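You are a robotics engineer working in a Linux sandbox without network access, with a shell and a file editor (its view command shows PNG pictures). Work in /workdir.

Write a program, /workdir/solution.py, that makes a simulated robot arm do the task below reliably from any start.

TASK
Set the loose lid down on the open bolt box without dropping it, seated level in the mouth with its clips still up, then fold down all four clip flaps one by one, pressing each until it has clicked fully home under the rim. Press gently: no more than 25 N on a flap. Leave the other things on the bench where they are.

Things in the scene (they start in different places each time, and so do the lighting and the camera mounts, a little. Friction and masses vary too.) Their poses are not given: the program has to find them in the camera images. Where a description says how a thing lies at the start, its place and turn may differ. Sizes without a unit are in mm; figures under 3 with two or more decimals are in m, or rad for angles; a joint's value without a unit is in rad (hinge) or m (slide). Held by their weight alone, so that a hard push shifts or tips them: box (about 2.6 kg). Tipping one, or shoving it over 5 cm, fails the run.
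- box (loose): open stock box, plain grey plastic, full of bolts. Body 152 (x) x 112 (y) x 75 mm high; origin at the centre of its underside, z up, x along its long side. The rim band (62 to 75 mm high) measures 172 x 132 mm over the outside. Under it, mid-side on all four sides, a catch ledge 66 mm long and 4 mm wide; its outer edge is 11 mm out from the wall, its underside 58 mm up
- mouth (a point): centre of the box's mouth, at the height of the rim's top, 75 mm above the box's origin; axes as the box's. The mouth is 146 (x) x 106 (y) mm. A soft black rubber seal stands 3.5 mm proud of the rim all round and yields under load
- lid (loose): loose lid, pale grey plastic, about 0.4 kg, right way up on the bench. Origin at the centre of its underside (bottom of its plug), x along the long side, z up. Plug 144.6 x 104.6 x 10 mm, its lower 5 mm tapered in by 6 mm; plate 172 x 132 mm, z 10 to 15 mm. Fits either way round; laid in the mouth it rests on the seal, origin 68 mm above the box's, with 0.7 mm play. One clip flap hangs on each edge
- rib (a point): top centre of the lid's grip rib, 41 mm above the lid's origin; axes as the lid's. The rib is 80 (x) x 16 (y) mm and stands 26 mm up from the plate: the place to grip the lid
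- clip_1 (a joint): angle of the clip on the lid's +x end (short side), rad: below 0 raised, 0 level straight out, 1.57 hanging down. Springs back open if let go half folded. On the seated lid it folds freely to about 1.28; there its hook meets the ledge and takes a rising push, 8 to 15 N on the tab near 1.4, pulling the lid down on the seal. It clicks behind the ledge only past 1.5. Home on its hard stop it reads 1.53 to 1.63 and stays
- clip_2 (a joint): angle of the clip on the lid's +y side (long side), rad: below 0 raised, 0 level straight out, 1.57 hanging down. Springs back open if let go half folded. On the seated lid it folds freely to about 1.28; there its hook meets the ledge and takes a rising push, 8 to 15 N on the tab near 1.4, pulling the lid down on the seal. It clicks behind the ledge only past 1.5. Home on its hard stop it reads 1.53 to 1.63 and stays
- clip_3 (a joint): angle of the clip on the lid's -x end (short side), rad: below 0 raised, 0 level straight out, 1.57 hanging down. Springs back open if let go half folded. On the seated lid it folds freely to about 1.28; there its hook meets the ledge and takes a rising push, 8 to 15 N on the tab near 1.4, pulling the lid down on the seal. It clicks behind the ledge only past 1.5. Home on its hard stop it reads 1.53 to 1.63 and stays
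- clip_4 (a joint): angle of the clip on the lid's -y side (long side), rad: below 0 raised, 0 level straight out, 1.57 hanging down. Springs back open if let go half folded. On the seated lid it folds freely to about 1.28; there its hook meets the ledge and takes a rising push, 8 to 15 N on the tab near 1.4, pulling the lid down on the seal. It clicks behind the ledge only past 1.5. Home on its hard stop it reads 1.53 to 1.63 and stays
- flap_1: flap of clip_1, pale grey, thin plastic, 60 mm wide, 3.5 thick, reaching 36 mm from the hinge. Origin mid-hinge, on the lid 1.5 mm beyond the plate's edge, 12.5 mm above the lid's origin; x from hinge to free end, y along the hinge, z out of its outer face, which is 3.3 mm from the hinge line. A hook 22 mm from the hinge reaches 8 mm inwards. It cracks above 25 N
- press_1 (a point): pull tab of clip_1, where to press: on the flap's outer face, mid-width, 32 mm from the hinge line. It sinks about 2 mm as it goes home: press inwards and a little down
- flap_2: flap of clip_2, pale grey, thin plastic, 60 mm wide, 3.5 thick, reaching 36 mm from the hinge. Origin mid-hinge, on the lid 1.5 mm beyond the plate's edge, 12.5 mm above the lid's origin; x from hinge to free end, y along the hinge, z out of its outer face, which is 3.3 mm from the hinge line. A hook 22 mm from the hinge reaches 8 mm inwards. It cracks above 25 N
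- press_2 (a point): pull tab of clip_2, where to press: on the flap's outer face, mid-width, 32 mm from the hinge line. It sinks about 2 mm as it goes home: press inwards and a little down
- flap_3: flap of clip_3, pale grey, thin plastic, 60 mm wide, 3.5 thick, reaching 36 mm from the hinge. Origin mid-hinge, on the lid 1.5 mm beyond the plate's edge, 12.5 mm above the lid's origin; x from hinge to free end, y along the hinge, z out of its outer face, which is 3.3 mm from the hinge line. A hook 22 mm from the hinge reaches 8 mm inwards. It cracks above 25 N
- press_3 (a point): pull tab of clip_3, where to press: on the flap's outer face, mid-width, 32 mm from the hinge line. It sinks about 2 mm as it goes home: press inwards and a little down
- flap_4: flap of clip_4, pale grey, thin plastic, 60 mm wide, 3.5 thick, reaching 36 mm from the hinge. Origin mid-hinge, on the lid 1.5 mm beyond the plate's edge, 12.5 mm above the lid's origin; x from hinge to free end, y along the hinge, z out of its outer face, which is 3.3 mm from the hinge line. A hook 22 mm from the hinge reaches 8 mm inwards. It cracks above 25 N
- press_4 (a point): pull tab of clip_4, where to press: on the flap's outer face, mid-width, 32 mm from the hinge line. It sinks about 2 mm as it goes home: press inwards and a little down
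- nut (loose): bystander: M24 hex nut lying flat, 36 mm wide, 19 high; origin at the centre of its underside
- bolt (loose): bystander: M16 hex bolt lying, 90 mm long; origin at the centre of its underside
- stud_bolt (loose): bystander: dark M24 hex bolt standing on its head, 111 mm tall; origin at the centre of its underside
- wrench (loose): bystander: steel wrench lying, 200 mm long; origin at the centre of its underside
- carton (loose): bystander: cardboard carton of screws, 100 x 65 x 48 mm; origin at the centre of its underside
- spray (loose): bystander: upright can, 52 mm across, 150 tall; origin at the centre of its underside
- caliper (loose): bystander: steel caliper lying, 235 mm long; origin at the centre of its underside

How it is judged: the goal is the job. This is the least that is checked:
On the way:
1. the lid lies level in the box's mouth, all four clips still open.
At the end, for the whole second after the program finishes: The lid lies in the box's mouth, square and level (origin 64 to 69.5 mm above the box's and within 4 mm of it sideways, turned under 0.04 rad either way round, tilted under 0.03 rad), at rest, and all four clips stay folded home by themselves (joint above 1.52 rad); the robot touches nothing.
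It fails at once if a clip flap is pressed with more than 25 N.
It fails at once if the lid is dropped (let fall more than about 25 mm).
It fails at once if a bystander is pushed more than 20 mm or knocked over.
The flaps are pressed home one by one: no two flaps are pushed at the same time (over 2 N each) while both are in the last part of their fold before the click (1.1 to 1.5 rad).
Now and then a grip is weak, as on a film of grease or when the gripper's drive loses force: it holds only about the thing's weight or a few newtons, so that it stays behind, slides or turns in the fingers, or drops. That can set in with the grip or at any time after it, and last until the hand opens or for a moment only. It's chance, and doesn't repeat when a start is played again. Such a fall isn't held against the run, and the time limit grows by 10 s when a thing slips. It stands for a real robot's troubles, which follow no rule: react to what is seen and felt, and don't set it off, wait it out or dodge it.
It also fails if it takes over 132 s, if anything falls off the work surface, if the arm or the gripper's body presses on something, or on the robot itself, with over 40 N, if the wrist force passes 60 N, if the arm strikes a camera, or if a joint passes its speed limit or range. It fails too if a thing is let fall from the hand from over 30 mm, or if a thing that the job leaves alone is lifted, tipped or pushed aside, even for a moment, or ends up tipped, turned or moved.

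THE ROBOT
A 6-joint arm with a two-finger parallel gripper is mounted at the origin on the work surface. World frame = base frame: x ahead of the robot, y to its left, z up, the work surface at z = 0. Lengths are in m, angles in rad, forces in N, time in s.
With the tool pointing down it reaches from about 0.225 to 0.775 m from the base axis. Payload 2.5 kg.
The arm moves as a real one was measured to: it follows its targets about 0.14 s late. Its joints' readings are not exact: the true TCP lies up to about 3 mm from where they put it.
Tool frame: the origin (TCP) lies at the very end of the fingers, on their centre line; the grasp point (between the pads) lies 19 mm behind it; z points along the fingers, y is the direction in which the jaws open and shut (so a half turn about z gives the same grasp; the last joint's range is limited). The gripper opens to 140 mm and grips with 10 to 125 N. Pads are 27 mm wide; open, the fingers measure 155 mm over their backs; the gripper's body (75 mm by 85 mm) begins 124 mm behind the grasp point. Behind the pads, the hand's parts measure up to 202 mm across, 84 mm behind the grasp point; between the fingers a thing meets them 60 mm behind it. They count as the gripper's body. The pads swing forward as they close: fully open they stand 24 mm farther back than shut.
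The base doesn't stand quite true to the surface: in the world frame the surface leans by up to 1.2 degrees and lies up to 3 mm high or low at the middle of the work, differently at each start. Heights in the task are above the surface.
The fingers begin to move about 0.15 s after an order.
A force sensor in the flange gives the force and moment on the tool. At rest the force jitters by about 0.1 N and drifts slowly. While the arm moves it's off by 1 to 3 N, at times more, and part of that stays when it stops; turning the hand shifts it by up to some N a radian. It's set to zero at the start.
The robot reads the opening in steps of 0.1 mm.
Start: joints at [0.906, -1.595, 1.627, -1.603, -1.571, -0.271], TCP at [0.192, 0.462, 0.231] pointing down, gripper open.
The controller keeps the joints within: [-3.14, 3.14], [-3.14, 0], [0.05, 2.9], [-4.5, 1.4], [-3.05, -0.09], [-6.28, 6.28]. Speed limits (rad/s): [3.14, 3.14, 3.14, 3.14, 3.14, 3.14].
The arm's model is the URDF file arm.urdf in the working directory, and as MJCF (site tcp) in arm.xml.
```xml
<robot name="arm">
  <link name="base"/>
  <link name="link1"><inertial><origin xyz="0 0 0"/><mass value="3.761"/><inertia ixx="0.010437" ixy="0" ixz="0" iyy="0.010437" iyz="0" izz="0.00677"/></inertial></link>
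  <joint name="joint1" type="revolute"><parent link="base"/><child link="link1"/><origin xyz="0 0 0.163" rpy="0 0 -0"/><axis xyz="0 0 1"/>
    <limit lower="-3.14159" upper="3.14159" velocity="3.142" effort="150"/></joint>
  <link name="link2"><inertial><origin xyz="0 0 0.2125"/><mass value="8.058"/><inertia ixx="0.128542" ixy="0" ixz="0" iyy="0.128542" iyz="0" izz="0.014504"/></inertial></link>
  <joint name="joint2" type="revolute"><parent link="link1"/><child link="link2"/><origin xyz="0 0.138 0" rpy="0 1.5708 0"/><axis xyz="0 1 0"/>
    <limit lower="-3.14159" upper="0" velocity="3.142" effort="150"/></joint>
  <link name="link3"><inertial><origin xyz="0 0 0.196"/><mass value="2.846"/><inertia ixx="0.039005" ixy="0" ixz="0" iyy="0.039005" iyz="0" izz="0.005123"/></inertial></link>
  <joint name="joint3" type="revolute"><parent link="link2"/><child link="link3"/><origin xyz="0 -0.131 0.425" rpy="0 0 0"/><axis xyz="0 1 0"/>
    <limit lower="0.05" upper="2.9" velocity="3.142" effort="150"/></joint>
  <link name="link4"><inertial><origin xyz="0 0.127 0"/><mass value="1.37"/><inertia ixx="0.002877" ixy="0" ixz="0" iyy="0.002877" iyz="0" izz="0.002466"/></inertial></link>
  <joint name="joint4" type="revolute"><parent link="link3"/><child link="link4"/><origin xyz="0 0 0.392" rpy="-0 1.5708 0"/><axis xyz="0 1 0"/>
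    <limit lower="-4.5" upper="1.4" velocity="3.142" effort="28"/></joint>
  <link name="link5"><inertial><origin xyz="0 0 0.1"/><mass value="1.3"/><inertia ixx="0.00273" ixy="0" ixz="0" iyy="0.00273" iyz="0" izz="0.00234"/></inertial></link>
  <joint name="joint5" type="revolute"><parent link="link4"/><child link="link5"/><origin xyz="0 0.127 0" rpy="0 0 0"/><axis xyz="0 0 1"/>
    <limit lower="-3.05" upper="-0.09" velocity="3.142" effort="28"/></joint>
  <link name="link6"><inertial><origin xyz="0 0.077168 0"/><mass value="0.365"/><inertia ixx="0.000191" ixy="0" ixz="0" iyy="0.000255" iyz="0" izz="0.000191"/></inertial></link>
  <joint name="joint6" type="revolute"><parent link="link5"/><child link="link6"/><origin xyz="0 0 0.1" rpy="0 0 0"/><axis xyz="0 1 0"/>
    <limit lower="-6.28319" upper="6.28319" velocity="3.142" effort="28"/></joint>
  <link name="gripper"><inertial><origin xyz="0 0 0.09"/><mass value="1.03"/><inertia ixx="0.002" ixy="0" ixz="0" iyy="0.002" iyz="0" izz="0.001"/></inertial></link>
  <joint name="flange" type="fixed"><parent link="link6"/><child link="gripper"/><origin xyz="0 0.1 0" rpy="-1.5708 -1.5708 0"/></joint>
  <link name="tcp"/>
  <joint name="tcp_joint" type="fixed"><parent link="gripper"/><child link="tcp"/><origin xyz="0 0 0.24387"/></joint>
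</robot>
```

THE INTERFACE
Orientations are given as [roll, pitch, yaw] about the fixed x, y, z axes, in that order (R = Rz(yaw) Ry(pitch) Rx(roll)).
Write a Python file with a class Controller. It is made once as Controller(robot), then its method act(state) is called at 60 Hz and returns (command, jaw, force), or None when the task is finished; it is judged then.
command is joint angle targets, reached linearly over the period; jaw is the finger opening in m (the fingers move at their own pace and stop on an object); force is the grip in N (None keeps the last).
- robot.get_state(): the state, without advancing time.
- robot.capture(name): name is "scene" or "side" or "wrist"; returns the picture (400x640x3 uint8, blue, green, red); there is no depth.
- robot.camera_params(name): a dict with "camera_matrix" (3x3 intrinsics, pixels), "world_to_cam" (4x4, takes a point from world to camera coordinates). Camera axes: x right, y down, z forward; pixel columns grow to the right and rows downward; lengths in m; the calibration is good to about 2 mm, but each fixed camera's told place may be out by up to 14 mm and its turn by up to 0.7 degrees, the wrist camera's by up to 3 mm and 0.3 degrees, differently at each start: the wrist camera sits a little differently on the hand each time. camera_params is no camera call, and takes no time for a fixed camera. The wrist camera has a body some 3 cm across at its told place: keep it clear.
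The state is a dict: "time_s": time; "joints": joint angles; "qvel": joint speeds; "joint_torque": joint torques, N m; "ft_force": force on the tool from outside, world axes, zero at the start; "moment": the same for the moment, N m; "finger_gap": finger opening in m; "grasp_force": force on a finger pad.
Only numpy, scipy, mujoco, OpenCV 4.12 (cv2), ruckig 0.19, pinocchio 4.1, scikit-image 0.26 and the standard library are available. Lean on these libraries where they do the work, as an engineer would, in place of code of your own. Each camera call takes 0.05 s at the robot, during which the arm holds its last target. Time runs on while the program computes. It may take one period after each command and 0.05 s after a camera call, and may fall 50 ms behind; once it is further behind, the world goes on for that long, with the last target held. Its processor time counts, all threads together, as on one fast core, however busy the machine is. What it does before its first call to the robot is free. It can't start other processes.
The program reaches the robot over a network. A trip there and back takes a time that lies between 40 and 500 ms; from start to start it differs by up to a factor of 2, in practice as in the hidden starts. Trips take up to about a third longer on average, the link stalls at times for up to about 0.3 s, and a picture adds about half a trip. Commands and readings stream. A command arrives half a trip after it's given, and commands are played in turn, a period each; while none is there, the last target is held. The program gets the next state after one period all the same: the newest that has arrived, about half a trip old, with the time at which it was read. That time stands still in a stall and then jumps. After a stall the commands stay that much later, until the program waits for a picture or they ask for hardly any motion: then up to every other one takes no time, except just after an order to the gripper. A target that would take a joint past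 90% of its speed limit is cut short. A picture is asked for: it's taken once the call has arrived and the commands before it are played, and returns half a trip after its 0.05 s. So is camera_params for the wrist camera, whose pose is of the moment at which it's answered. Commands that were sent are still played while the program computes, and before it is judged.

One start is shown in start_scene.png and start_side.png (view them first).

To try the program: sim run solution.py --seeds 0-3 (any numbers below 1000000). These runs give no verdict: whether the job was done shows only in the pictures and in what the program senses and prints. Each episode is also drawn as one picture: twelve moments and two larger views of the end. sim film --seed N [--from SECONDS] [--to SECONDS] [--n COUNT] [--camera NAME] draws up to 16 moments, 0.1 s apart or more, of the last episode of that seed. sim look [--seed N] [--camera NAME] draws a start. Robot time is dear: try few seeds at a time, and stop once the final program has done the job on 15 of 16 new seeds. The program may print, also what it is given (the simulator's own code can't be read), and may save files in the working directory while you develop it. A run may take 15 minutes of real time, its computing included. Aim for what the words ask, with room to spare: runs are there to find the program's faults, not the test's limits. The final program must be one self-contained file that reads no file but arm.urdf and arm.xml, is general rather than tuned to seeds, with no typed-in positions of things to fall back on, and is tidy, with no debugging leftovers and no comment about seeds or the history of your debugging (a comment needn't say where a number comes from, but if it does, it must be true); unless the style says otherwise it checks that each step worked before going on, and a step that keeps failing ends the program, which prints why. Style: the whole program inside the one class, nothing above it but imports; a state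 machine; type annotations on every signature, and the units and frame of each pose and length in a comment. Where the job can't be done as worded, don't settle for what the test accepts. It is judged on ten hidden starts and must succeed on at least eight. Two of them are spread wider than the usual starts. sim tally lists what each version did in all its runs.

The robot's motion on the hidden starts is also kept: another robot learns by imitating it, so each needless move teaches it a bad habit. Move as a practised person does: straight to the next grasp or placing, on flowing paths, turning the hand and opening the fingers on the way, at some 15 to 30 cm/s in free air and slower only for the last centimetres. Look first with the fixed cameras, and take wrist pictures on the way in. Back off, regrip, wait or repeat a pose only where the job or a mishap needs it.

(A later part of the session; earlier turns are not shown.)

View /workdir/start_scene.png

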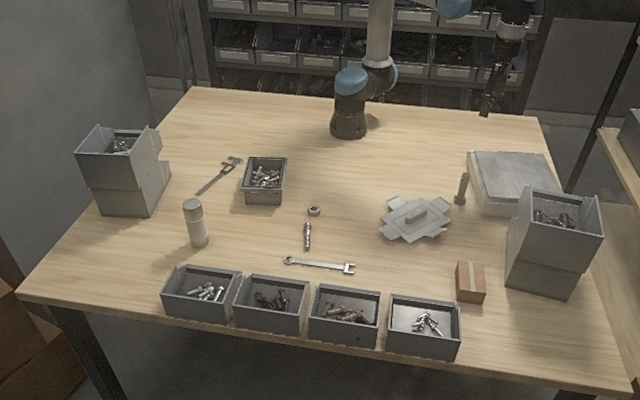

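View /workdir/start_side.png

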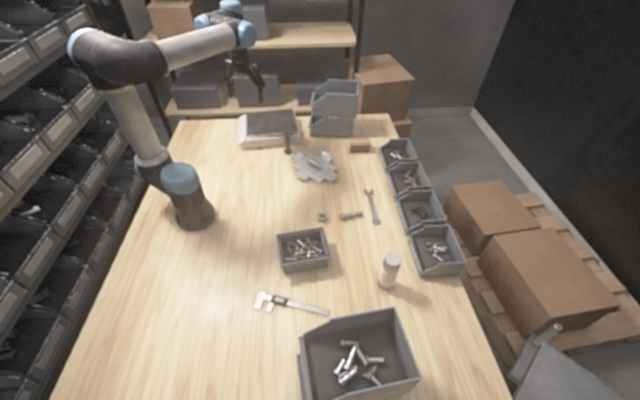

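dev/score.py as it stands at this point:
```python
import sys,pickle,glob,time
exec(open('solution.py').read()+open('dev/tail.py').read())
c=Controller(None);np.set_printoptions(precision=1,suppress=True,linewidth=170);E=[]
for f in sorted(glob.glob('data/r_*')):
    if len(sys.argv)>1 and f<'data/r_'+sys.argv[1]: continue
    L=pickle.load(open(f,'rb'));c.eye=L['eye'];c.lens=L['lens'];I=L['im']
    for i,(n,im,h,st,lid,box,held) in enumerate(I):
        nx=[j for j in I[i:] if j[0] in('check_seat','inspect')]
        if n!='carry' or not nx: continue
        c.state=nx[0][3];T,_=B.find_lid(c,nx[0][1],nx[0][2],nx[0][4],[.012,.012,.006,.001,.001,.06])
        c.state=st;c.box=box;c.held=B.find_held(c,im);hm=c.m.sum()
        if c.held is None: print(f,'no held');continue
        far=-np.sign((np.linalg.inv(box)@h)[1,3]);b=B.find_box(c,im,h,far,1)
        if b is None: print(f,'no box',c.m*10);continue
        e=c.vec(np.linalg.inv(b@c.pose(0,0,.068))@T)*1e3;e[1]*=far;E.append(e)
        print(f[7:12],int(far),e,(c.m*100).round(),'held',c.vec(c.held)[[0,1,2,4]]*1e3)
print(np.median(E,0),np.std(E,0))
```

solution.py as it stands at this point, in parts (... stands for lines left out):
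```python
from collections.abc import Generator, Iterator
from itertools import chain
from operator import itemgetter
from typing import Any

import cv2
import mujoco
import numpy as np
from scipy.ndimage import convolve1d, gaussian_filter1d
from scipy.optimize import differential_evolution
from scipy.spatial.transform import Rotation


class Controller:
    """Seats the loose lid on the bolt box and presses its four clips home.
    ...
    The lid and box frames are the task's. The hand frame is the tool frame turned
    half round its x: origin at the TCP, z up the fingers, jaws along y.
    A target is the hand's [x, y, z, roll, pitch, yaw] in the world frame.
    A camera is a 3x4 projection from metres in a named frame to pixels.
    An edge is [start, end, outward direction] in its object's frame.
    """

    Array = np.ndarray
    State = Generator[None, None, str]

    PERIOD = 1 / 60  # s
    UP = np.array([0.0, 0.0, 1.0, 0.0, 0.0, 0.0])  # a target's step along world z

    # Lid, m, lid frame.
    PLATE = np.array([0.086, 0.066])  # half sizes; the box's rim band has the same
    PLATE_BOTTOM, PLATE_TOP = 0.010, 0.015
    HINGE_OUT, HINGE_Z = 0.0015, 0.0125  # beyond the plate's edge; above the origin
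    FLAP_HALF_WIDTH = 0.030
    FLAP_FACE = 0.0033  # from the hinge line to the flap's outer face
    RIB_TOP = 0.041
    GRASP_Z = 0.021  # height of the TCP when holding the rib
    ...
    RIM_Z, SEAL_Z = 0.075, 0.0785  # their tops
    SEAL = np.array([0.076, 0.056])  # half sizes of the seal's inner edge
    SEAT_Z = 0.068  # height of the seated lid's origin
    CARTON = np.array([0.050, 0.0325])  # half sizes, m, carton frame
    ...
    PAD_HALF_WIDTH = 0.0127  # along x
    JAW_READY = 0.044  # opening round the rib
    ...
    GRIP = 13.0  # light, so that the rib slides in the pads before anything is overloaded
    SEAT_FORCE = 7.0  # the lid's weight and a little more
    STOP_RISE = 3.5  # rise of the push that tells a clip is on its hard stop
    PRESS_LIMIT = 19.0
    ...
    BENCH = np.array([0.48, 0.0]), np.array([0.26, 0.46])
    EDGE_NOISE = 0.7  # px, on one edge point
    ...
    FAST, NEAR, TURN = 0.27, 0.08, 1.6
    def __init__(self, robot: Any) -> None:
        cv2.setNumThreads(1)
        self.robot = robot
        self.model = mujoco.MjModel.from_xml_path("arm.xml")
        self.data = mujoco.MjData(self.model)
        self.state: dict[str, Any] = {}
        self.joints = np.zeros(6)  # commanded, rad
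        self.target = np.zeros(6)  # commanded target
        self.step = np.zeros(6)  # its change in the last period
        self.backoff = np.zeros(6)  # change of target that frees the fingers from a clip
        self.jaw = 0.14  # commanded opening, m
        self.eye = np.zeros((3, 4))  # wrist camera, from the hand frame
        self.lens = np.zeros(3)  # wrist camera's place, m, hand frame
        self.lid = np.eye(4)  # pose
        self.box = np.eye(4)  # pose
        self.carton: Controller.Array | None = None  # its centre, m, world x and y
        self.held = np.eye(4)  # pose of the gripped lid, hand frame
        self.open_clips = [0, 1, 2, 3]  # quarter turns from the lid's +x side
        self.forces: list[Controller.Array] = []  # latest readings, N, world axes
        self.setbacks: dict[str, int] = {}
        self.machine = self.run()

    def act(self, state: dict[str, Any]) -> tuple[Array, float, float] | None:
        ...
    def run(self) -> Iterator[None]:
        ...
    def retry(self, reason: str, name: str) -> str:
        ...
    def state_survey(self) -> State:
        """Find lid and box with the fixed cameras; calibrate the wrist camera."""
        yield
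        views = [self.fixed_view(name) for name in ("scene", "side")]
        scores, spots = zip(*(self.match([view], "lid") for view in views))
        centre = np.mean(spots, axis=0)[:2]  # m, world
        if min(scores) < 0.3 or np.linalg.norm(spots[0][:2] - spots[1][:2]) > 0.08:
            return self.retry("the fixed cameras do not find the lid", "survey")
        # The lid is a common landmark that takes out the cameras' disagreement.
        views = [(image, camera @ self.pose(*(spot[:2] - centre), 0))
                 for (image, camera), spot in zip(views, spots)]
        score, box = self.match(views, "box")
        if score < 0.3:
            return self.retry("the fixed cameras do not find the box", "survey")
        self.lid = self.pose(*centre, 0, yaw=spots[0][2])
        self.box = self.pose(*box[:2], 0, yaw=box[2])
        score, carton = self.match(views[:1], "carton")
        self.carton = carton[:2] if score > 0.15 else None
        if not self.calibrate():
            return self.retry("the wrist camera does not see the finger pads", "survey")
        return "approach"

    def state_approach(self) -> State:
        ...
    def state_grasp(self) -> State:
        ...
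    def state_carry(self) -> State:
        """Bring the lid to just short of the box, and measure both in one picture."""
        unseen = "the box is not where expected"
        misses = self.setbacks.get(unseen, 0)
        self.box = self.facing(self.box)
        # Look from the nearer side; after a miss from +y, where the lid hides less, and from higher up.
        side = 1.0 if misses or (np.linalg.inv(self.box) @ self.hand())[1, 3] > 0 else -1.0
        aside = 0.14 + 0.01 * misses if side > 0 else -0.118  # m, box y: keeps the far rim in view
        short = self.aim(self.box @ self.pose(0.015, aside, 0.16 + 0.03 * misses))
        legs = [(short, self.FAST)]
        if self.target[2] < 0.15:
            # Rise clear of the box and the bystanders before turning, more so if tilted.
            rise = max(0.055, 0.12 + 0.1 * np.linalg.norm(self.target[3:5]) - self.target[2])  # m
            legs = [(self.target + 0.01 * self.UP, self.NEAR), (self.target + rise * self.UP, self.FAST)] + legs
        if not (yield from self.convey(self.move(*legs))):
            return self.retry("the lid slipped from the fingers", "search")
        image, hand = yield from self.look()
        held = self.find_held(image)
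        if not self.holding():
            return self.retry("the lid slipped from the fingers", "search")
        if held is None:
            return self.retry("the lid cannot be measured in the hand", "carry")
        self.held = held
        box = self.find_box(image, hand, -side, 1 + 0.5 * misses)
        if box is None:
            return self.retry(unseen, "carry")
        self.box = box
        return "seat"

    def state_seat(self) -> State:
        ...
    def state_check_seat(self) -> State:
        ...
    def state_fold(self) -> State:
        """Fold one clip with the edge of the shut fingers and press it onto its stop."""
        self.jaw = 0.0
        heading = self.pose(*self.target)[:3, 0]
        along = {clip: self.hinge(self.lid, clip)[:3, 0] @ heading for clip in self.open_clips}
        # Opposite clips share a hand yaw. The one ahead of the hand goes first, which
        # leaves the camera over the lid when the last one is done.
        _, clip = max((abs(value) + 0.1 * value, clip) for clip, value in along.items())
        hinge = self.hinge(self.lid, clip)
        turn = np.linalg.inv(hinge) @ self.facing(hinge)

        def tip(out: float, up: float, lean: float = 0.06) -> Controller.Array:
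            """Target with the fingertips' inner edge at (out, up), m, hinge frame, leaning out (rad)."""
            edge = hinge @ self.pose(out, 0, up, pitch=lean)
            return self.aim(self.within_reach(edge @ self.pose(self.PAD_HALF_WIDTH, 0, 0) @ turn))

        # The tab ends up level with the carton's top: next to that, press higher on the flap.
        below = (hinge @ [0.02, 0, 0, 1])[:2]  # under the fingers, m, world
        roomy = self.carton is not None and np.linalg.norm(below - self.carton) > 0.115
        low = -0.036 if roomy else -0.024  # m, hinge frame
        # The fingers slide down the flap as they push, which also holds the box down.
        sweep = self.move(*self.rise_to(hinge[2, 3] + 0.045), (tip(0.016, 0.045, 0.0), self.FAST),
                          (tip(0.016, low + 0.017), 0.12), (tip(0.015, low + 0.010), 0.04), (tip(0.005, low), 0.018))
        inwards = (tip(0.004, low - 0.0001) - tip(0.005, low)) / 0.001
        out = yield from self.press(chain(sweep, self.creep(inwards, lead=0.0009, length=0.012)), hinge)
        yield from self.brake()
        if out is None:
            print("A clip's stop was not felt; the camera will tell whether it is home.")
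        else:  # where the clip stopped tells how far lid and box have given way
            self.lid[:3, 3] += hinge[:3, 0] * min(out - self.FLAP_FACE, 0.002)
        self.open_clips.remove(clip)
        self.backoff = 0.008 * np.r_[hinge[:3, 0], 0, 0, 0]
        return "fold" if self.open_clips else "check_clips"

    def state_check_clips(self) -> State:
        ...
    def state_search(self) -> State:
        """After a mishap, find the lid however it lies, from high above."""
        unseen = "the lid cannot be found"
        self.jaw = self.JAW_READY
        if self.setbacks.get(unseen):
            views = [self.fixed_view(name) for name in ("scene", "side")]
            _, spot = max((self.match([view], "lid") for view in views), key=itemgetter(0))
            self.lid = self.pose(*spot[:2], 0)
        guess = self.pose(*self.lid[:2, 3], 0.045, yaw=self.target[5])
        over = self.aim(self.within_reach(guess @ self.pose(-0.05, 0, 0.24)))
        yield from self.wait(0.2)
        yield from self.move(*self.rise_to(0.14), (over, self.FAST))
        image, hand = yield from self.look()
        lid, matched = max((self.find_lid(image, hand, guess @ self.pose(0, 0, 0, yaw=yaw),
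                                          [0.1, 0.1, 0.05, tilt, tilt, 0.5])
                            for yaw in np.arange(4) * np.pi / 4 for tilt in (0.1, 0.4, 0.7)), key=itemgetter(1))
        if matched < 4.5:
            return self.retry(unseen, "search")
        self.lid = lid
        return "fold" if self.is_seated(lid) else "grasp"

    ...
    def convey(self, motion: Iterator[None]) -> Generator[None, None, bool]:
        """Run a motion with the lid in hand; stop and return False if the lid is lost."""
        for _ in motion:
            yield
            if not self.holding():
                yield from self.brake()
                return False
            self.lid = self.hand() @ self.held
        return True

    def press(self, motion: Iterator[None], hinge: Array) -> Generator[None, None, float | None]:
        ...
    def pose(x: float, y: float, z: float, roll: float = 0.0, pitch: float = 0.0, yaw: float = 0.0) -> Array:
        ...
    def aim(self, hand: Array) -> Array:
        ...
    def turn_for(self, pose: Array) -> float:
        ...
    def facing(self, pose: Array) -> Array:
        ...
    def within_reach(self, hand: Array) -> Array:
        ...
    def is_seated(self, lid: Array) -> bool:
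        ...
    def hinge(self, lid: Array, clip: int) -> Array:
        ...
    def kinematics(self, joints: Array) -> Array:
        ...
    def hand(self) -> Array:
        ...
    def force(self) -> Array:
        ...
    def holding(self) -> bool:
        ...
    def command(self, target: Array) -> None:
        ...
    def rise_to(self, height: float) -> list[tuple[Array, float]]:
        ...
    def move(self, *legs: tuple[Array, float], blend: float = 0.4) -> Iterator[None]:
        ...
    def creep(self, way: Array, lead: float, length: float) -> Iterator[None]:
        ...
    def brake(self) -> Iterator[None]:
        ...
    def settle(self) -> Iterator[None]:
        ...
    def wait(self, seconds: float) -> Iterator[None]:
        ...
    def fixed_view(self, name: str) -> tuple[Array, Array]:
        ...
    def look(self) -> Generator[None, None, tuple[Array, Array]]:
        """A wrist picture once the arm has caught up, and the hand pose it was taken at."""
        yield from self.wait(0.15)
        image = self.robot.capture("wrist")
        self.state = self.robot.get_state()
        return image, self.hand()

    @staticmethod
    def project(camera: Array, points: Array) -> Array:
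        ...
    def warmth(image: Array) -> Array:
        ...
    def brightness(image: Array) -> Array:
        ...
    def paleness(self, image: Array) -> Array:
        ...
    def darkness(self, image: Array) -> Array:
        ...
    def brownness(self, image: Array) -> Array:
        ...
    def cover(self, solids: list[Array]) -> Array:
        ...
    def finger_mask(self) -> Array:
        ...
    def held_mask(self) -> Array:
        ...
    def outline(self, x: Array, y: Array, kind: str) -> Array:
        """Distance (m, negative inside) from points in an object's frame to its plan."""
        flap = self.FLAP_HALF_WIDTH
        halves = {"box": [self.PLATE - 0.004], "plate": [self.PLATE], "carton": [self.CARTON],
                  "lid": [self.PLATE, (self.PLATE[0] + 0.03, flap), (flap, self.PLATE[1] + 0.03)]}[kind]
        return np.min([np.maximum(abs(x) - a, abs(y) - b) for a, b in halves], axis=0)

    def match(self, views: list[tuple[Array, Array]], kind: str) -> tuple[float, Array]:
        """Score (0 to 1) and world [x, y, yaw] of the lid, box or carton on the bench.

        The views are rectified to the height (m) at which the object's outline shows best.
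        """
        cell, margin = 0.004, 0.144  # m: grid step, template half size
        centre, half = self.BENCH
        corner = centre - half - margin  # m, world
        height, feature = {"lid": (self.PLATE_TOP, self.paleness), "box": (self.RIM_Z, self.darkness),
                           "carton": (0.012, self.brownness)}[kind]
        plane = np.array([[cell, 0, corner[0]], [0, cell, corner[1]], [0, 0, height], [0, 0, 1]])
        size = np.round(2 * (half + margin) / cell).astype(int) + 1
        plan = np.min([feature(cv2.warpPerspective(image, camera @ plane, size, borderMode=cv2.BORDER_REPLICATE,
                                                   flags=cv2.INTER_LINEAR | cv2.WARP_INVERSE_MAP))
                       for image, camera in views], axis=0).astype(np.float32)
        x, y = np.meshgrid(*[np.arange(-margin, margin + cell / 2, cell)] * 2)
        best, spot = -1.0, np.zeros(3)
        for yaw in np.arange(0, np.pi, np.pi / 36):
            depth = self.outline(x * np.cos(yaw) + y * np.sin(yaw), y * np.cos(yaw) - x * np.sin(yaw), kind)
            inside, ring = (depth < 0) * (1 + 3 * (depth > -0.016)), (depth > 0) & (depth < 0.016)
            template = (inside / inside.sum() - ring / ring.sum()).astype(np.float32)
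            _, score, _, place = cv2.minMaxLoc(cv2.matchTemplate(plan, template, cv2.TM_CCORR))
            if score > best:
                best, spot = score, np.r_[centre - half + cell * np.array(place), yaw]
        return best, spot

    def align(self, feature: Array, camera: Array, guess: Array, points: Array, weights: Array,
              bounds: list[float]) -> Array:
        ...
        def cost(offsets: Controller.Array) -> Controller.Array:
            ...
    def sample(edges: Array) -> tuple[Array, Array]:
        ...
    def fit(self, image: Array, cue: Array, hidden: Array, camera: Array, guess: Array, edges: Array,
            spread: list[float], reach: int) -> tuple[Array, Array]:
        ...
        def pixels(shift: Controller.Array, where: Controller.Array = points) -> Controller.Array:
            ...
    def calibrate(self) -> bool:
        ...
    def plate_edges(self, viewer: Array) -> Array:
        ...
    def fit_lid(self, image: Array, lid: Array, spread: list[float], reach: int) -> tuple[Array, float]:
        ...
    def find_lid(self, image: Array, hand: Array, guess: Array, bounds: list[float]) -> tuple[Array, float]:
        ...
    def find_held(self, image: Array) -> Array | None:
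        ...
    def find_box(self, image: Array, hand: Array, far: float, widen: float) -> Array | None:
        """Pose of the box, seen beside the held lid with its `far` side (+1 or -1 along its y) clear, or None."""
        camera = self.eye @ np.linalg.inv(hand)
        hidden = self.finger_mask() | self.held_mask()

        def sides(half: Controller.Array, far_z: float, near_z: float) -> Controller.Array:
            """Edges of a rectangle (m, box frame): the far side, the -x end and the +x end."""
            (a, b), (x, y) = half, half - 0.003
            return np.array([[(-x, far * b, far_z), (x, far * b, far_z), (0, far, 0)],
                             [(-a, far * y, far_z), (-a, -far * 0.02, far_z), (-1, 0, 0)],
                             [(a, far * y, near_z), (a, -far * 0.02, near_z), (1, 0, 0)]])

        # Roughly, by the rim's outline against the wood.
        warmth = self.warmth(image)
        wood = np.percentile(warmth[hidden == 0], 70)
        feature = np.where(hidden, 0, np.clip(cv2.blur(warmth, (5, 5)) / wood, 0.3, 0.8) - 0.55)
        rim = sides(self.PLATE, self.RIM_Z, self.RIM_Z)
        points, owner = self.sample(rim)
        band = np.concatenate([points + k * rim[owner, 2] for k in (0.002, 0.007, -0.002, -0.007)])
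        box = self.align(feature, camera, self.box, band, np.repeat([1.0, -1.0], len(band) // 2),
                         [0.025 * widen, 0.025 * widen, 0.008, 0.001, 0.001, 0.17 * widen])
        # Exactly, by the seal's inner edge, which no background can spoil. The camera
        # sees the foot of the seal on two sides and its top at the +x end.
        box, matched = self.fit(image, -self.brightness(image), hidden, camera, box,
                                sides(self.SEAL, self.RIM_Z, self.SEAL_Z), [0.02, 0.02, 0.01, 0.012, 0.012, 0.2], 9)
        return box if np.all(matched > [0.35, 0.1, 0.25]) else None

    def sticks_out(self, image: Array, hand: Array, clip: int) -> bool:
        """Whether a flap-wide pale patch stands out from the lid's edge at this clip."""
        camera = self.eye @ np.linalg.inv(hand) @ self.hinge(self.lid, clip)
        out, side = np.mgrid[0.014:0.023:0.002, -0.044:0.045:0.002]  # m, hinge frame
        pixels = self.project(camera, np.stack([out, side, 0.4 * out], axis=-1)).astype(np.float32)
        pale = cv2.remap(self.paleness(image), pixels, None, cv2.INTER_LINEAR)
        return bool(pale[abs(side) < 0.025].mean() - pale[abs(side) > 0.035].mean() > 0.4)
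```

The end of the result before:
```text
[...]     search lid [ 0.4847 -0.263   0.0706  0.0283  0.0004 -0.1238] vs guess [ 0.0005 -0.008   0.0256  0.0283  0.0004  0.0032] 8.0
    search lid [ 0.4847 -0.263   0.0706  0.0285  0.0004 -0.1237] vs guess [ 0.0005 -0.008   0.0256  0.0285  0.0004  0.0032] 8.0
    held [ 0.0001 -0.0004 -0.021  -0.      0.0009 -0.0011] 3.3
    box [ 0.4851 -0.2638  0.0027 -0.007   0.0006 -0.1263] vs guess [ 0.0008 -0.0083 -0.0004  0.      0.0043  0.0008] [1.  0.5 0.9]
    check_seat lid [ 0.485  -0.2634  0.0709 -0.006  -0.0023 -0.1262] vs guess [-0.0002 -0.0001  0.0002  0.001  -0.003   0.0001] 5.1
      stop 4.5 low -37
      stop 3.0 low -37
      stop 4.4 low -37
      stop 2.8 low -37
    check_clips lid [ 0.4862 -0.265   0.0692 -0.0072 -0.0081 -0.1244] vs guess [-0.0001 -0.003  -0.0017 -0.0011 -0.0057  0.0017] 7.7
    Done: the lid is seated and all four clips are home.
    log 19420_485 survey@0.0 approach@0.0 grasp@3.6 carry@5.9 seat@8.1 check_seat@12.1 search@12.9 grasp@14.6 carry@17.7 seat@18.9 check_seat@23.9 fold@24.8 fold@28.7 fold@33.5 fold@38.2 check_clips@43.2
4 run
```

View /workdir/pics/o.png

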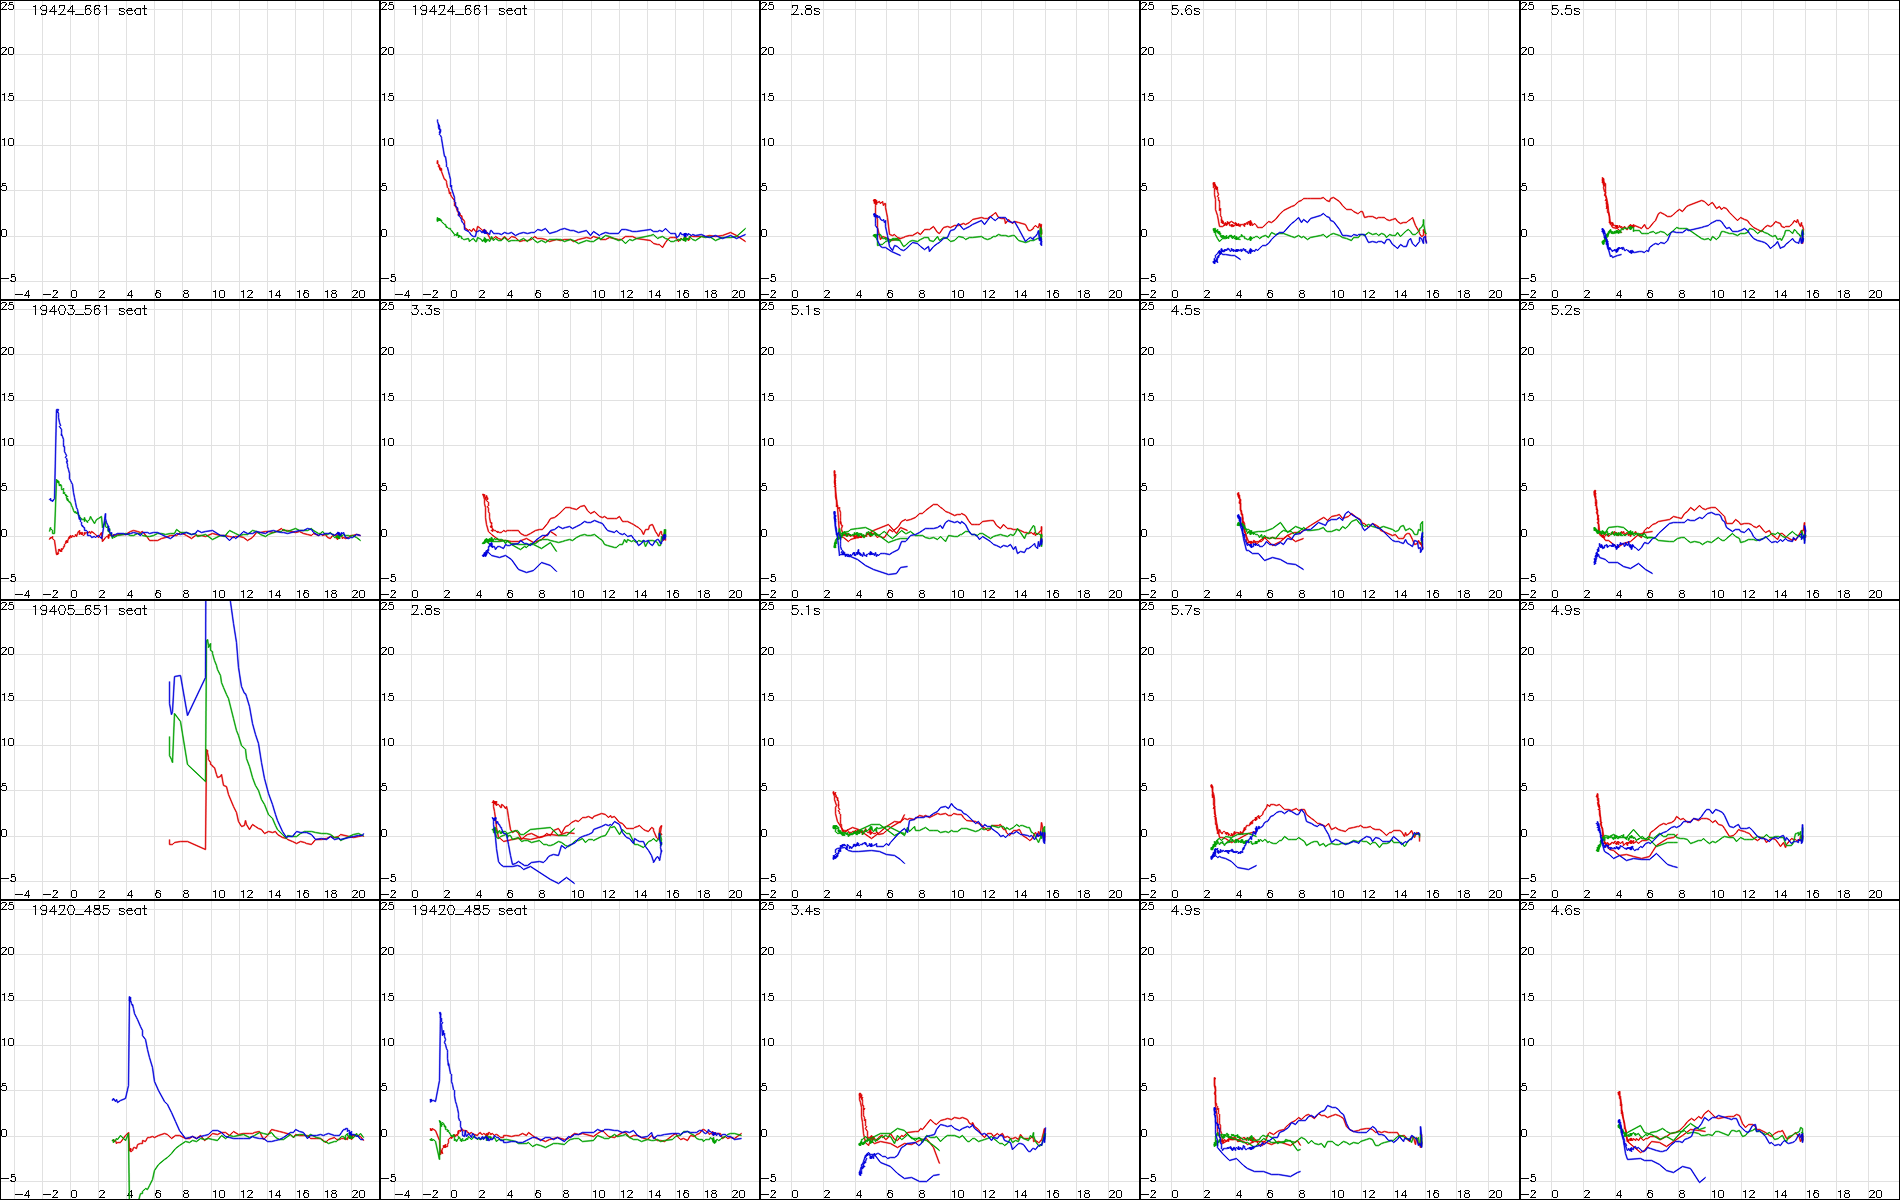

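```bash
cd /workdir; cat > dev/edit9.py <<'E'
s=open('solution.py').read()
def rep(a,b):
    global s
    assert s.count(a)==1,a
    s=s.replace(a,b)
s=s.replace("Controller.Array","Array")
rep("    Array = np.ndarray\n","")
rep("from scipy.ndimage","from numpy import ndarray as Array\nfrom scipy.ndimage")
# survey
a=s.index("        scores, spots = zip(");b=s.index("        self.lid = self.pose(*centre")
s=s[:a]+'''        score, first = self.match(views[:1], "lid", *self.BENCH)
        other_score, second = self.match(views[1:], "lid", first[:2], np.array([0.06, 0.06]))
        if min(score, other_score) < 0.3:
            return self.retry("the fixed cameras do not find the lid", "survey")
        # The lid is a common landmark that takes out the cameras' disagreement.
        centre = (first[:2] + second[:2]) / 2  # m, world
        views = [(image, camera @ self.pose(*(spot[:2] - centre), 0))
                 for (image, camera), spot in zip(views, (first, second))]
        score, box = self.match(views, "box", *self.BENCH)
        if score < 0.3:
            return self.retry("the fixed cameras do not find the box", "survey")
'''+s[b:]
rep("yaw=spots[0][2]","yaw=first[2]")
rep('self.match(views[:1], "carton")','self.match(views[:1], "carton", *self.BENCH)')
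rep('self.match([view], "lid")','self.match([view], "lid", *self.BENCH)')
rep("kind: str) -> tuple[float, Array]:","kind: str, centre: Array, half: Array) -> tuple[float, Array]:")
rep("        centre, half = self.BENCH\n","")
rep("        The views are rectified","        It is sought within `half` of `centre` (m, world x and y).\n        The views are rectified")
# carry
a=s.index("        # Look from the nearer side");b=s.index("        legs = [(short")
s=s[:a]+'''        # Look from the side the lid comes from; in doubt, from the middle of the bench.
        to_box = np.linalg.inv(self.box)
        inland = np.sign((to_box @ [*self.BENCH[0], 0, 1])[1])
        side = 1.0 if (to_box @ self.hand())[1, 3] + 0.08 * inland > 0 else -1.0
        # The camera sits off centre, and each miss widens its view (m, box frame).
        aside = side * (0.129 + 0.017 * misses) + 0.011
        short = self.aim(self.box @ self.pose(0.015, aside, 0.16 + 0.03 * misses))
'''+s[b:]
rep('''        if not self.holding():
            return self.retry("the lid slipped from the fingers", "search")
        if held is None:''','''        weight = self.unladen - self.state["ft_force"][2]  # N
        if not self.holding() or (held is None and weight < 2.0):
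            return self.retry("the lid slipped from the fingers", "search")
        if held is None:''')
rep('''        self.state = self.robot.get_state()
''','''        self.state = self.robot.get_state()
        if self.jaw > 0:
            self.unladen = self.state["ft_force"][2]
''')
rep("        self.setbacks: dict","        self.unladen = 0.0  # vertical force read with the hand empty and level, N\n        self.setbacks: dict")
# box fit
a=s.index("        # Exactly, by the seal");b=s.index("    def sticks_out")
s=s[:a]+'''        # Exactly, by the seal's inner edge, which no background can spoil. The camera
        # sees the foot of the seal on two sides and its top at the +x end.
        seal = sides(self.SEAL, self.RIM_Z, self.SEAL_Z)
        dark, spread = -self.brightness(image), [0.02, 0.02, 0.01, 0.01, 0.01, 0.2]
        box, _ = self.fit(image, dark, hidden, camera, box, seal, spread, 9)
        # At the +x end that edge is often in shade, so the seal's outer edge helps out.
        outer = sides(self.SEAL + self.SEAL_WIDTH, self.RIM_Z, self.RIM_Z)[2:]
        outer[:, 2] *= -1
        box, matched = self.fit(image, dark, hidden, camera, box, np.concatenate([seal, outer]), spread, 4)
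        return box if matched[0] > 0.35 and matched[1] > 0.1 and matched[2:].max() > 0.35 else None

'''+s[b:]
rep("    SEAT_Z =","    SEAL_WIDTH = 0.005\n    SEAT_Z =")
# fold
a=s.index("        # The fingers slide down the flap");b=s.index("        out = yield from self.press")
s=s[:a]+'''        # Feel the way from here on (m, hinge frame); the opposite clip's stop is a good guide.
        near = 0.006 if (clip + 2) % 4 in self.open_clips else 0.0046
        # The fingers slide down the flap as they push, which also holds the box down.
        sweep = self.move(*self.rise_to(hinge[2, 3] + 0.045), (tip(0.016, 0.045, 0.0), self.FAST),
                          (tip(0.016, low + 0.017), 0.12), (tip(0.015, low + 0.010), 0.04), (tip(near, low), 0.018))
        inwards = (tip(near - 0.001, low - 0.0001) - tip(near, low)) / 0.001
'''+s[b:]
open('solution.py','w').write(s)
E
python dev/edit9.py; python dev/score.py | cut -c1-120; cat solution.py | sed -n 1,300p
```

```text
17838 1 [-1.4 -0.6 -0.8  9.6 -4.7  0.2] [100.  21.  96.  36.] held [ -0.1   0.5 -21.2   1. ]
17841 -1 [-0.6 -1.1  0.2 -8.3 -2.7  6.4] [100.  67. 100. 100.] held [  0.2   0.4 -21.4  -0.2]
18282 -1 [ 0.  -1.6 -0.8 -2.8 11.2 -5. ] [100.  67.  96. 100.] held [  2.6   0.4 -20.4  -2.3]
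18283 -1 [ 0.2 -0.9  0.3 -5.1 -0.2 -2.1] [100.  58. 100. 100.] held [ -0.8  -0.5 -20.2  -2.1]
18297 1 [-1.1 -1.8  0.7 -0.5 -5.4  7. ] [100.  29.  79. 100.] held [  0.2   0.4 -21.2  -3.2]
18297 -1 [ 0.9 -0.4  0.6 -3.6 -2.6  0.4] [100.  62. 100. 100.] held [  0.4   0.  -22.2   2.1]
18469 1 [ 0.4 -2.  -0.4  1.8  7.1 -8. ] [100.  50.  75.  88.] held [  0.7  -0.6 -20.5   0.9]
18469 -1 [ -0.1   3.5  -2.6   6.4  21.6 -12.2] [100.  62. 100.  96.] held [  0.9  -1.  -21.   -1.4]
18473 1 [-1.7 -0.6  0.4 -0.1 -6.8 -0.4] [100.  38.  88.  72.] held [ -1.    0.  -21.3   2.1]
18473 -1 [-0.9 -0.3 -0.3 -2.  -4.6 -0.2] [100. 100.  96. 100.] held [ -1.2  -0.2 -30.6  -5.2]
18475 -1 [ 0.2 -0.7 -0.2 -0.2  5.3 -5.6] [100. 100.  96. 100.] held [  2.5   0.4 -20.4   1.9]
18477 1 [ 0.8 -2.   1.   2.4 -0.8  3.4] [50. 33. 67. 76.] held [  1.3  -0.3 -20.   -1.3]
18477 -1 [-0.6  3.3 -2.9  7.5  6.9 -9.6] [100.  58.  96.  52.] held [  1.7  -0.7 -19.9  -2.8]
18750 1 [ -0.   -1.6   1.2   0.5 -10.9 -14.1] [100.  46.  96.  96.] held [  0.    0.3 -19.6  -6.5]
18762 -1 [ 1.  -1.7  0.6  1.2  3.6  0.6] [100.  96.  54. 100.] held [  2.9  -0.1 -21.    3.9]
18764 1 [-0.8 -0.9  1.2  4.4  0.9 -2.4] [100.  46.  83.  88.] held [  1.5  -0.2 -20.   -1.4]
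18764 1 [-0.7  0.1  1.6  3.5 -3.1 -1.6] [100.  46.  96.  76.] held [  0.9  -0.2 -21.1   5. ]
18764 1 [-0.5  0.2  0.8  2.3  3.8  5.6] [100.  46. 100.  80.] held [  1.   -0.1 -21.1   4.9]
18764 1 [-1.3 -0.1  0.6  3.6  0.6  0.8] [100.  50.  96.  72.] held [  1.1   0.1 -21.2   4.6]
18776 -1 [-1.3 10.7  2.2 -3.4  5.5  0. ] [100.  96.  54. 100.] held [  1.1   0.1 -20.4  -1.4]
18776 1 [-1.2 -1.6 -0.7  2.8 13.   6.9] [100.  42.  79. 100.] held [  0.3   0.7 -33.2   0.3]
18807 -1 [-1.1 -0.8 -0.1  3.3 -5.6  1.9] [100.  71. 100. 100.] held [  1.6  -0.4 -20.8   1.8]
18816 -1 [-1.1 -0.8  0.6 -2.5  3.2  2.5] [ 92. 100.  96. 100.] held [ -2.8  -0.6 -20.6  -1.2]
19147 1 [-0.3 -3.9  1.6  0.8  1.  -6.7] [100.  46.  83.  84.] held [  1.5   0.3 -20.3  -0.1]
19147 1 [-0.5 -0.1  1.7  4.   3.1  1.6] [100.  50.  92.  68.] held [  1.4  -0.6 -22.7   5.9]
19174 -1 [-0.  -1.2 -0.1 -7.2 -6.9  1.2] [100. 100.  96. 100.] held [ -1.3  -0.1 -21.5   2.4]
19174 -1 [ 0.5  0.7 -0.3 -7.  -6.8  2.7] [100. 100.  96. 100.] held [ -0.2   0.5 -22.8   4.8]
 lid [ 0.  -0.  -0.  -0.  -0.4  0.1] vs guess [ 0.  -0.  -0.  -0.  -0.4  0.1] 2.2
data/r_19201_662.pkl no held
19201 -1 [ 0.1 -1.   0.8 -4.3  3.3  0.7] [100. 100.  67. 100.] held [  1.3   0.4 -21.1   0.2]
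19403 -1 [-0.  -0.6  0.4  0.5  3.  -5.6] [100. 100.  92.  84.] held [ -1.4  -0.3 -20.6  -2.9]
19405 -1 [ -2.5  -1.9  -1.2   0.6  -1.8 -15.4] [100. 100. 100.  40.] held [  1.7  -0.5 -19.9  -4.4]
19420 -1 [-0.1  0.2 -1.2  3.4  4.1 -1. ] [100. 100.  96. 100.] held [  0.1  -0.2 -19.8  -0.2]
19420 1 [-0.  -0.5  0.9  1.4 -6.9 -2.1] [100.  46.  88.  88.] held [  0.1  -0.4 -21.    0.9]
19424 -1 [-0.3 -8.1  1.7 -4.5  5.2 -1.4] [100. 100.  21. 100.] held [  0.7   0.1 -20.4  -3.1]
19424 -1 [ 0.3 -7.4  2.  -0.9  2.1  2.7] [100.  75.  83. 100.] held [  0.8   0.1 -20.4  -5.1]
19424 -1 [ 8.8 -9.2 18.   0.3  9.   1.8] [100.  67.  29.  76.] held [  0.9   0.1 -22.8   4.6]
19424 -1 [ 0.6 -1.2  2.2  0.6  2.9  5.1] [100.  54.  58. 100.] held [  0.9   0.1 -22.8   3.3]
[-0.2 -0.8  0.6  0.6  1.5  0.1] [1.7 3.1 3.1 4.  6.5 5.5]
from collections.abc import Generator, Iterator
from itertools import chain
from operator import itemgetter
from typing import Any

import cv2
import mujoco
import numpy as np
from numpy import ndarray as Array
from scipy.ndimage import convolve1d, gaussian_filter1d
from scipy.optimize import differential_evolution
from scipy.spatial.transform import Rotation


class Controller:
    """Seats the loose lid on the bolt box and presses its four clips home.

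    A state machine: each state_* method is a generator that yields once per
    control period and returns the name of the next state.

    Units are m, rad, N and s; picture coordinates are pixels (px).
    A pose is a 4x4 matrix, in the world frame unless its comment says otherwise.
    The lid and box frames are the task's. The hand frame is the tool frame turned
    half round its x: origin at the TCP, z up the fingers, jaws along y.
    A target is the hand's [x, y, z, roll, pitch, yaw] in the world frame.
    A camera is a 3x4 projection from metres in a named frame to pixels.
    An edge is [start, end, outward direction] in its object's frame.
    """

    State = Generator[None, None, str]

    PERIOD = 1 / 60  # s
    UP = np.array([0.0, 0.0, 1.0, 0.0, 0.0, 0.0])  # a target's step along world z

    # Lid, m, lid frame.
    PLATE = np.array([0.086, 0.066])  # half sizes; the box's rim band has the same
    PLATE_BOTTOM, PLATE_TOP = 0.010, 0.015
    HINGE_OUT, HINGE_Z = 0.0015, 0.0125  # beyond the plate's edge; above the origin
    FLAP_HALF_WIDTH = 0.030
    FLAP_FACE = 0.0033  # from the hinge line to the flap's outer face
    RIB_TOP = 0.041
    GRASP_Z = 0.021  # height of the TCP when holding the rib
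    # Box, m, box frame.
    RIM_Z, SEAL_Z = 0.075, 0.0785  # their tops
    SEAL = np.array([0.076, 0.056])  # half sizes of the seal's inner edge
    SEAL_WIDTH = 0.005
    SEAT_Z = 0.068  # height of the seated lid's origin
    CARTON = np.array([0.050, 0.0325])  # half sizes, m, carton frame
    # Hand, m, hand frame.
    PAD_HALF_WIDTH = 0.0127  # along x
    JAW_READY = 0.044  # opening round the rib
    # Forces, N.
    GRIP = 13.0  # light, so that the rib slides in the pads before anything is overloaded
    SEAT_FORCE = 7.0  # the lid's weight and a little more
    STOP_RISE = 3.5  # rise of the push that tells a clip is on its hard stop
    PRESS_LIMIT = 19.0
    # Searched part of the bench: centre and half sizes, m, world x and y.
    BENCH = np.array([0.48, 0.0]), np.array([0.26, 0.46])
    EDGE_NOISE = 0.7  # px, on one edge point
    # Speeds, m/s and rad/s.
    FAST, NEAR, TURN = 0.27, 0.08, 1.6

    def __init__(self, robot: Any) -> None:
        cv2.setNumThreads(1)
        self.robot = robot
        self.model = mujoco.MjModel.from_xml_path("arm.xml")
        self.data = mujoco.MjData(self.model)
        self.state: dict[str, Any] = {}
        self.joints = np.zeros(6)  # commanded, rad
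        self.target = np.zeros(6)  # commanded target
        self.step = np.zeros(6)  # its change in the last period
        self.backoff = np.zeros(6)  # change of target that frees the fingers from a clip
        self.jaw = 0.14  # commanded opening, m
        self.eye = np.zeros((3, 4))  # wrist camera, from the hand frame
        self.lens = np.zeros(3)  # wrist camera's place, m, hand frame
        self.lid = np.eye(4)  # pose
        self.box = np.eye(4)  # pose
        self.carton: Array | None = None  # its centre, m, world x and y
        self.held = np.eye(4)  # pose of the gripped lid, hand frame
        self.open_clips = [0, 1, 2, 3]  # quarter turns from the lid's +x side
        self.forces: list[Array] = []  # latest readings, N, world axes
        self.unladen = 0.0  # vertical force read with the hand empty and level, N
        self.setbacks: dict[str, int] = {}
        self.machine = self.run()

    def act(self, state: dict[str, Any]) -> tuple[Array, float, float] | None:
        self.state = state
        self.forces = self.forces[-11:] + [np.asarray(state["ft_force"])]
        try:
            next(self.machine)
        except StopIteration:
            return None
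        return self.joints.copy(), self.jaw, self.GRIP

    # ------------------------------------------------------------------ states

    def run(self) -> Iterator[None]:
        self.joints = np.array(self.state["joints"])
        self.target = self.aim(self.hand())
        name = "survey"
        while name != "end":
            name = yield from getattr(self, "state_" + name)()

    def retry(self, reason: str, name: str) -> str:
        """Go on with state `name`, or give up if this setback keeps coming."""
        self.setbacks[reason] = self.setbacks.get(reason, 0) + 1
        if self.setbacks[reason] > 3:
            print("Giving up:", reason)
            return "end"
        print("Trying again:", reason)
        return name

    def state_survey(self) -> State:
        """Find lid and box with the fixed cameras; calibrate the wrist camera."""
        yield
        views = [self.fixed_view(name) for name in ("scene", "side")]
        score, first = self.match(views[:1], "lid", *self.BENCH)
        other_score, second = self.match(views[1:], "lid", first[:2], np.array([0.06, 0.06]))
        if min(score, other_score) < 0.3:
            return self.retry("the fixed cameras do not find the lid", "survey")
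        # The lid is a common landmark that takes out the cameras' disagreement.
        centre = (first[:2] + second[:2]) / 2  # m, world
        views = [(image, camera @ self.pose(*(spot[:2] - centre), 0))
                 for (image, camera), spot in zip(views, (first, second))]
        score, box = self.match(views, "box", *self.BENCH)
        if score < 0.3:
            return self.retry("the fixed cameras do not find the box", "survey")
        self.lid = self.pose(*centre, 0, yaw=first[2])
        self.box = self.pose(*box[:2], 0, yaw=box[2])
        score, carton = self.match(views[:1], "carton", *self.BENCH)
        self.carton = carton[:2] if score > 0.15 else None
        if not self.calibrate():
            return self.retry("the wrist camera does not see the finger pads", "survey")
        return "approach"

    def state_approach(self) -> State:
        """Go above the lid and measure it with the wrist camera."""
        self.jaw = self.JAW_READY
        self.lid = self.facing(self.lid)
        yield from self.move((self.aim(self.lid @ self.pose(-0.03, 0, 0.16)), self.FAST))
        image, hand = yield from self.look()
        lid, matched = self.find_lid(image, hand, self.lid, [0.04, 0.04, 0.006, 0.001, 0.001, 0.2])
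        if matched < 3.5:
            return self.retry("the lid is not where the fixed cameras saw it", "search")
        # The fixed cameras err alike on lid and box, and both lean with the bench.
        self.box[:2, 3] += (lid - self.lid)[:2, 3]
        self.box[:3, :3] = Rotation.from_rotvec(np.cross([0, 0, 1], lid[:3, 2])).as_matrix() @ self.box[:3, :3]
        self.lid = lid
        return "grasp"

    def state_grasp(self) -> State:
        """Take the lid by its rib."""
        self.lid = self.facing(self.lid)
        above, grasp = (self.aim(self.lid @ self.pose(0, 0, self.GRASP_Z + rise)) for rise in (0.035, 0))
        yield from self.move((above, self.FAST), (grasp, self.NEAR))
        self.jaw = 0.0
        for _ in self.wait(2.0):
            yield
            if self.holding() and self.state["grasp_force"] > 0.5 * self.GRIP:
                self.held = self.pose(0, 0, -self.GRASP_Z)
                return "carry"
        return self.retry("no firm grip on the rib", "search")

    def state_carry(self) -> State:
        """Bring the lid to just short of the box, and measure both in one picture."""
        unseen = "the box is not where expected"
        misses = self.setbacks.get(unseen, 0)
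        self.box = self.facing(self.box)
        # Look from the side the lid comes from; in doubt, from the middle of the bench.
        to_box = np.linalg.inv(self.box)
        inland = np.sign((to_box @ [*self.BENCH[0], 0, 1])[1])
        side = 1.0 if (to_box @ self.hand())[1, 3] + 0.08 * inland > 0 else -1.0
        # The camera sits off centre, and each miss widens its view (m, box frame).
        aside = side * (0.129 + 0.017 * misses) + 0.011
        short = self.aim(self.box @ self.pose(0.015, aside, 0.16 + 0.03 * misses))
        legs = [(short, self.FAST)]
        if self.target[2] < 0.15:
            # Rise clear of the box and the bystanders before turning, more so if tilted.
            rise = max(0.055, 0.12 + 0.1 * np.linalg.norm(self.target[3:5]) - self.target[2])  # m
            legs = [(self.target + 0.01 * self.UP, self.NEAR), (self.target + rise * self.UP, self.FAST)] + legs
        if not (yield from self.convey(self.move(*legs))):
            return self.retry("the lid slipped from the fingers", "search")
        image, hand = yield from self.look()
        held = self.find_held(image)
        weight = self.unladen - self.state["ft_force"][2]  # N
        if not self.holding() or (held is None and weight < 2.0):
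            return self.retry("the lid slipped from the fingers", "search")
        if held is None:
            return self.retry("the lid cannot be measured in the hand", "carry")
        self.held = held
        box = self.find_box(image, hand, -side, 1 + 0.5 * misses)
        if box is None:
            return self.retry(unseen, "carry")
        self.box = box
        return "seat"

    def state_seat(self) -> State:
        """Lower the lid into the mouth until the seal bears it, and let go."""
        seated = self.box @ self.pose(0, 0, self.SEAT_Z)
        seat = self.aim(seated @ np.linalg.inv(self.held))
        # Below `hover`, fingers that had lost the lid would ram the top of its rib.
        hover = seat + max(0.012, self.RIB_TOP + self.held[2, 3] - 0.001) * self.UP
        arrive = chain(self.move((seat + 0.05 * self.UP, self.FAST), (hover, 0.05)), self.settle())
        if not (yield from self.convey(arrive)):
            return self.retry("the lid slipped from the fingers", "search")
        zero = self.force()
        for _ in chain(self.move((seat + 0.003 * self.UP, 0.018)), self.creep(-self.UP, lead=0.0016, length=0.011)):
            yield
            if (self.force() - zero)[2] > self.SEAT_FORCE or not self.holding():
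                break
        else:
            return self.retry("the lid does not come to rest on the box", "carry")
        yield from self.brake()
        self.lid = seated
        self.jaw = self.JAW_READY
        yield from self.wait(0.2)
        return "check_seat"

    def state_check_seat(self) -> State:
        """Look down on the released lid: it must lie square and level in the mouth."""
        over = self.aim(self.facing(self.lid) @ self.pose(-0.015, 0, 0.09))
        yield from self.move((self.target + 0.03 * self.UP, 0.2), (over, self.FAST))
        image, hand = yield from self.look()
        lid, matched = self.find_lid(image, hand, self.lid, [0.012, 0.012, 0.006, 0.001, 0.001, 0.06])
        if matched < 3.5 or not self.is_seated(lid):
            return self.retry("the lid is not seated", "search")
        self.lid = lid
        return "fold"

    def state_fold(self) -> State:
        """Fold one clip with the edge of the shut fingers and press it onto its stop."""
        self.jaw = 0.0
        heading = self.pose(*self.target)[:3, 0]
        along = {clip: self.hinge(self.lid, clip)[:3, 0] @ heading for clip in self.open_clips}
        # Opposite clips share a hand yaw. The one ahead of the hand goes first, which
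        # leaves the camera over the lid when the last one is done.
        _, clip = max((abs(value) + 0.1 * value, clip) for clip, value in along.items())
        hinge = self.hinge(self.lid, clip)
        turn = np.linalg.inv(hinge) @ self.facing(hinge)

        def tip(out: float, up: float, lean: float = 0.06) -> Array:
            """Target with the fingertips' inner edge at (out, up), m, hinge frame, leaning out (rad)."""
            edge = hinge @ self.pose(out, 0, up, pitch=lean)
            return self.aim(self.within_reach(edge @ self.pose(self.PAD_HALF_WIDTH, 0, 0) @ turn))

        # The tab ends up level with the carton's top: next to that, press higher on the flap.
        below = (hinge @ [0.02, 0, 0, 1])[:2]  # under the fingers, m, world
        roomy = self.carton is not None and np.linalg.norm(below - self.carton) > 0.115
        low = -0.036 if roomy else -0.024  # m, hinge frame
        # Feel the way from here on (m, hinge frame); the opposite clip's stop is a good guide.
        near = 0.006 if (clip + 2) % 4 in self.open_clips else 0.0046
        # The fingers slide down the flap as they push, which also holds the box down.
        sweep = self.move(*self.rise_to(hinge[2, 3] + 0.045), (tip(0.016, 0.045, 0.0), self.FAST),
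                          (tip(0.016, low + 0.017), 0.12), (tip(0.015, low + 0.010), 0.04), (tip(near, low), 0.018))
        inwards = (tip(near - 0.001, low - 0.0001) - tip(near, low)) / 0.001
        out = yield from self.press(chain(sweep, self.creep(inwards, lead=0.0009, length=0.012)), hinge)
        yield from self.brake()
        if out is None:
            print("A clip's stop was not felt; the camera will tell whether it is home.")
        else:  # where the clip stopped tells how far lid and box have given way
            self.lid[:3, 3] += hinge[:3, 0] * min(out - self.FLAP_FACE, 0.002)
        self.open_clips.remove(clip)
        self.backoff = 0.008 * np.r_[hinge[:3, 0], 0, 0, 0]
        return "fold" if self.open_clips else "check_clips"

    def state_check_clips(self) -> State:
        """Rise and look: a clip that is not home has sprung open again."""
        square = min((self.facing(self.lid @ self.pose(0, 0, 0, yaw=yaw)) for yaw in (0, np.pi / 2)),
                     key=self.turn_for)
        over = self.aim(self.within_reach(square @ self.pose(-0.063, 0, 0.19)))
        yield from self.move(*self.rise_to(self.lid[2, 3] + 0.05), (over, self.FAST))
        image, hand = yield from self.look()
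        lid, matched = self.find_lid(image, hand, self.lid, [0.02, 0.02, 0.006, 0.001, 0.001, 0.12])
        if matched < 3.5:
            return self.retry("the closed lid cannot be seen", "check_clips")
        self.lid = lid
        self.open_clips = [clip for clip in range(4) if self.sticks_out(image, hand, clip)]
        if self.open_clips:
            return self.retry("a clip has sprung open", "fold")
        print("Done: the lid is seated and all four clips are home.")
        return "end"

    def state_search(self) -> State:
        """After a mishap, find the lid however it lies, from high above."""
        unseen = "the lid cannot be found"
        self.jaw = self.JAW_READY
        if self.setbacks.get(unseen):
            views = [self.fixed_view(name) for name in ("scene", "side")]
            _, spot = max((self.match([view], "lid", *self.BENCH) for view in views), key=itemgetter(0))
            self.lid = self.pose(*spot[:2], 0)
        guess = self.pose(*self.lid[:2, 3], 0.045, yaw=self.target[5])
        over = self.aim(self.within_reach(guess @ self.pose(-0.05, 0, 0.24)))
        yield from self.wait(0.2)
        yield from self.move(*self.rise_to(0.14), (over, self.FAST))
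        image, hand = yield from self.look()
        lid, matched = max((self.find_lid(image, hand, guess @ self.pose(0, 0, 0, yaw=yaw),
                                          [0.1, 0.1, 0.05, tilt, tilt, 0.5])
                            for yaw in np.arange(4) * np.pi / 4 for tilt in (0.1, 0.4, 0.7)), key=itemgetter(1))
        if matched < 4.5:
            return self.retry(unseen, "search")
```

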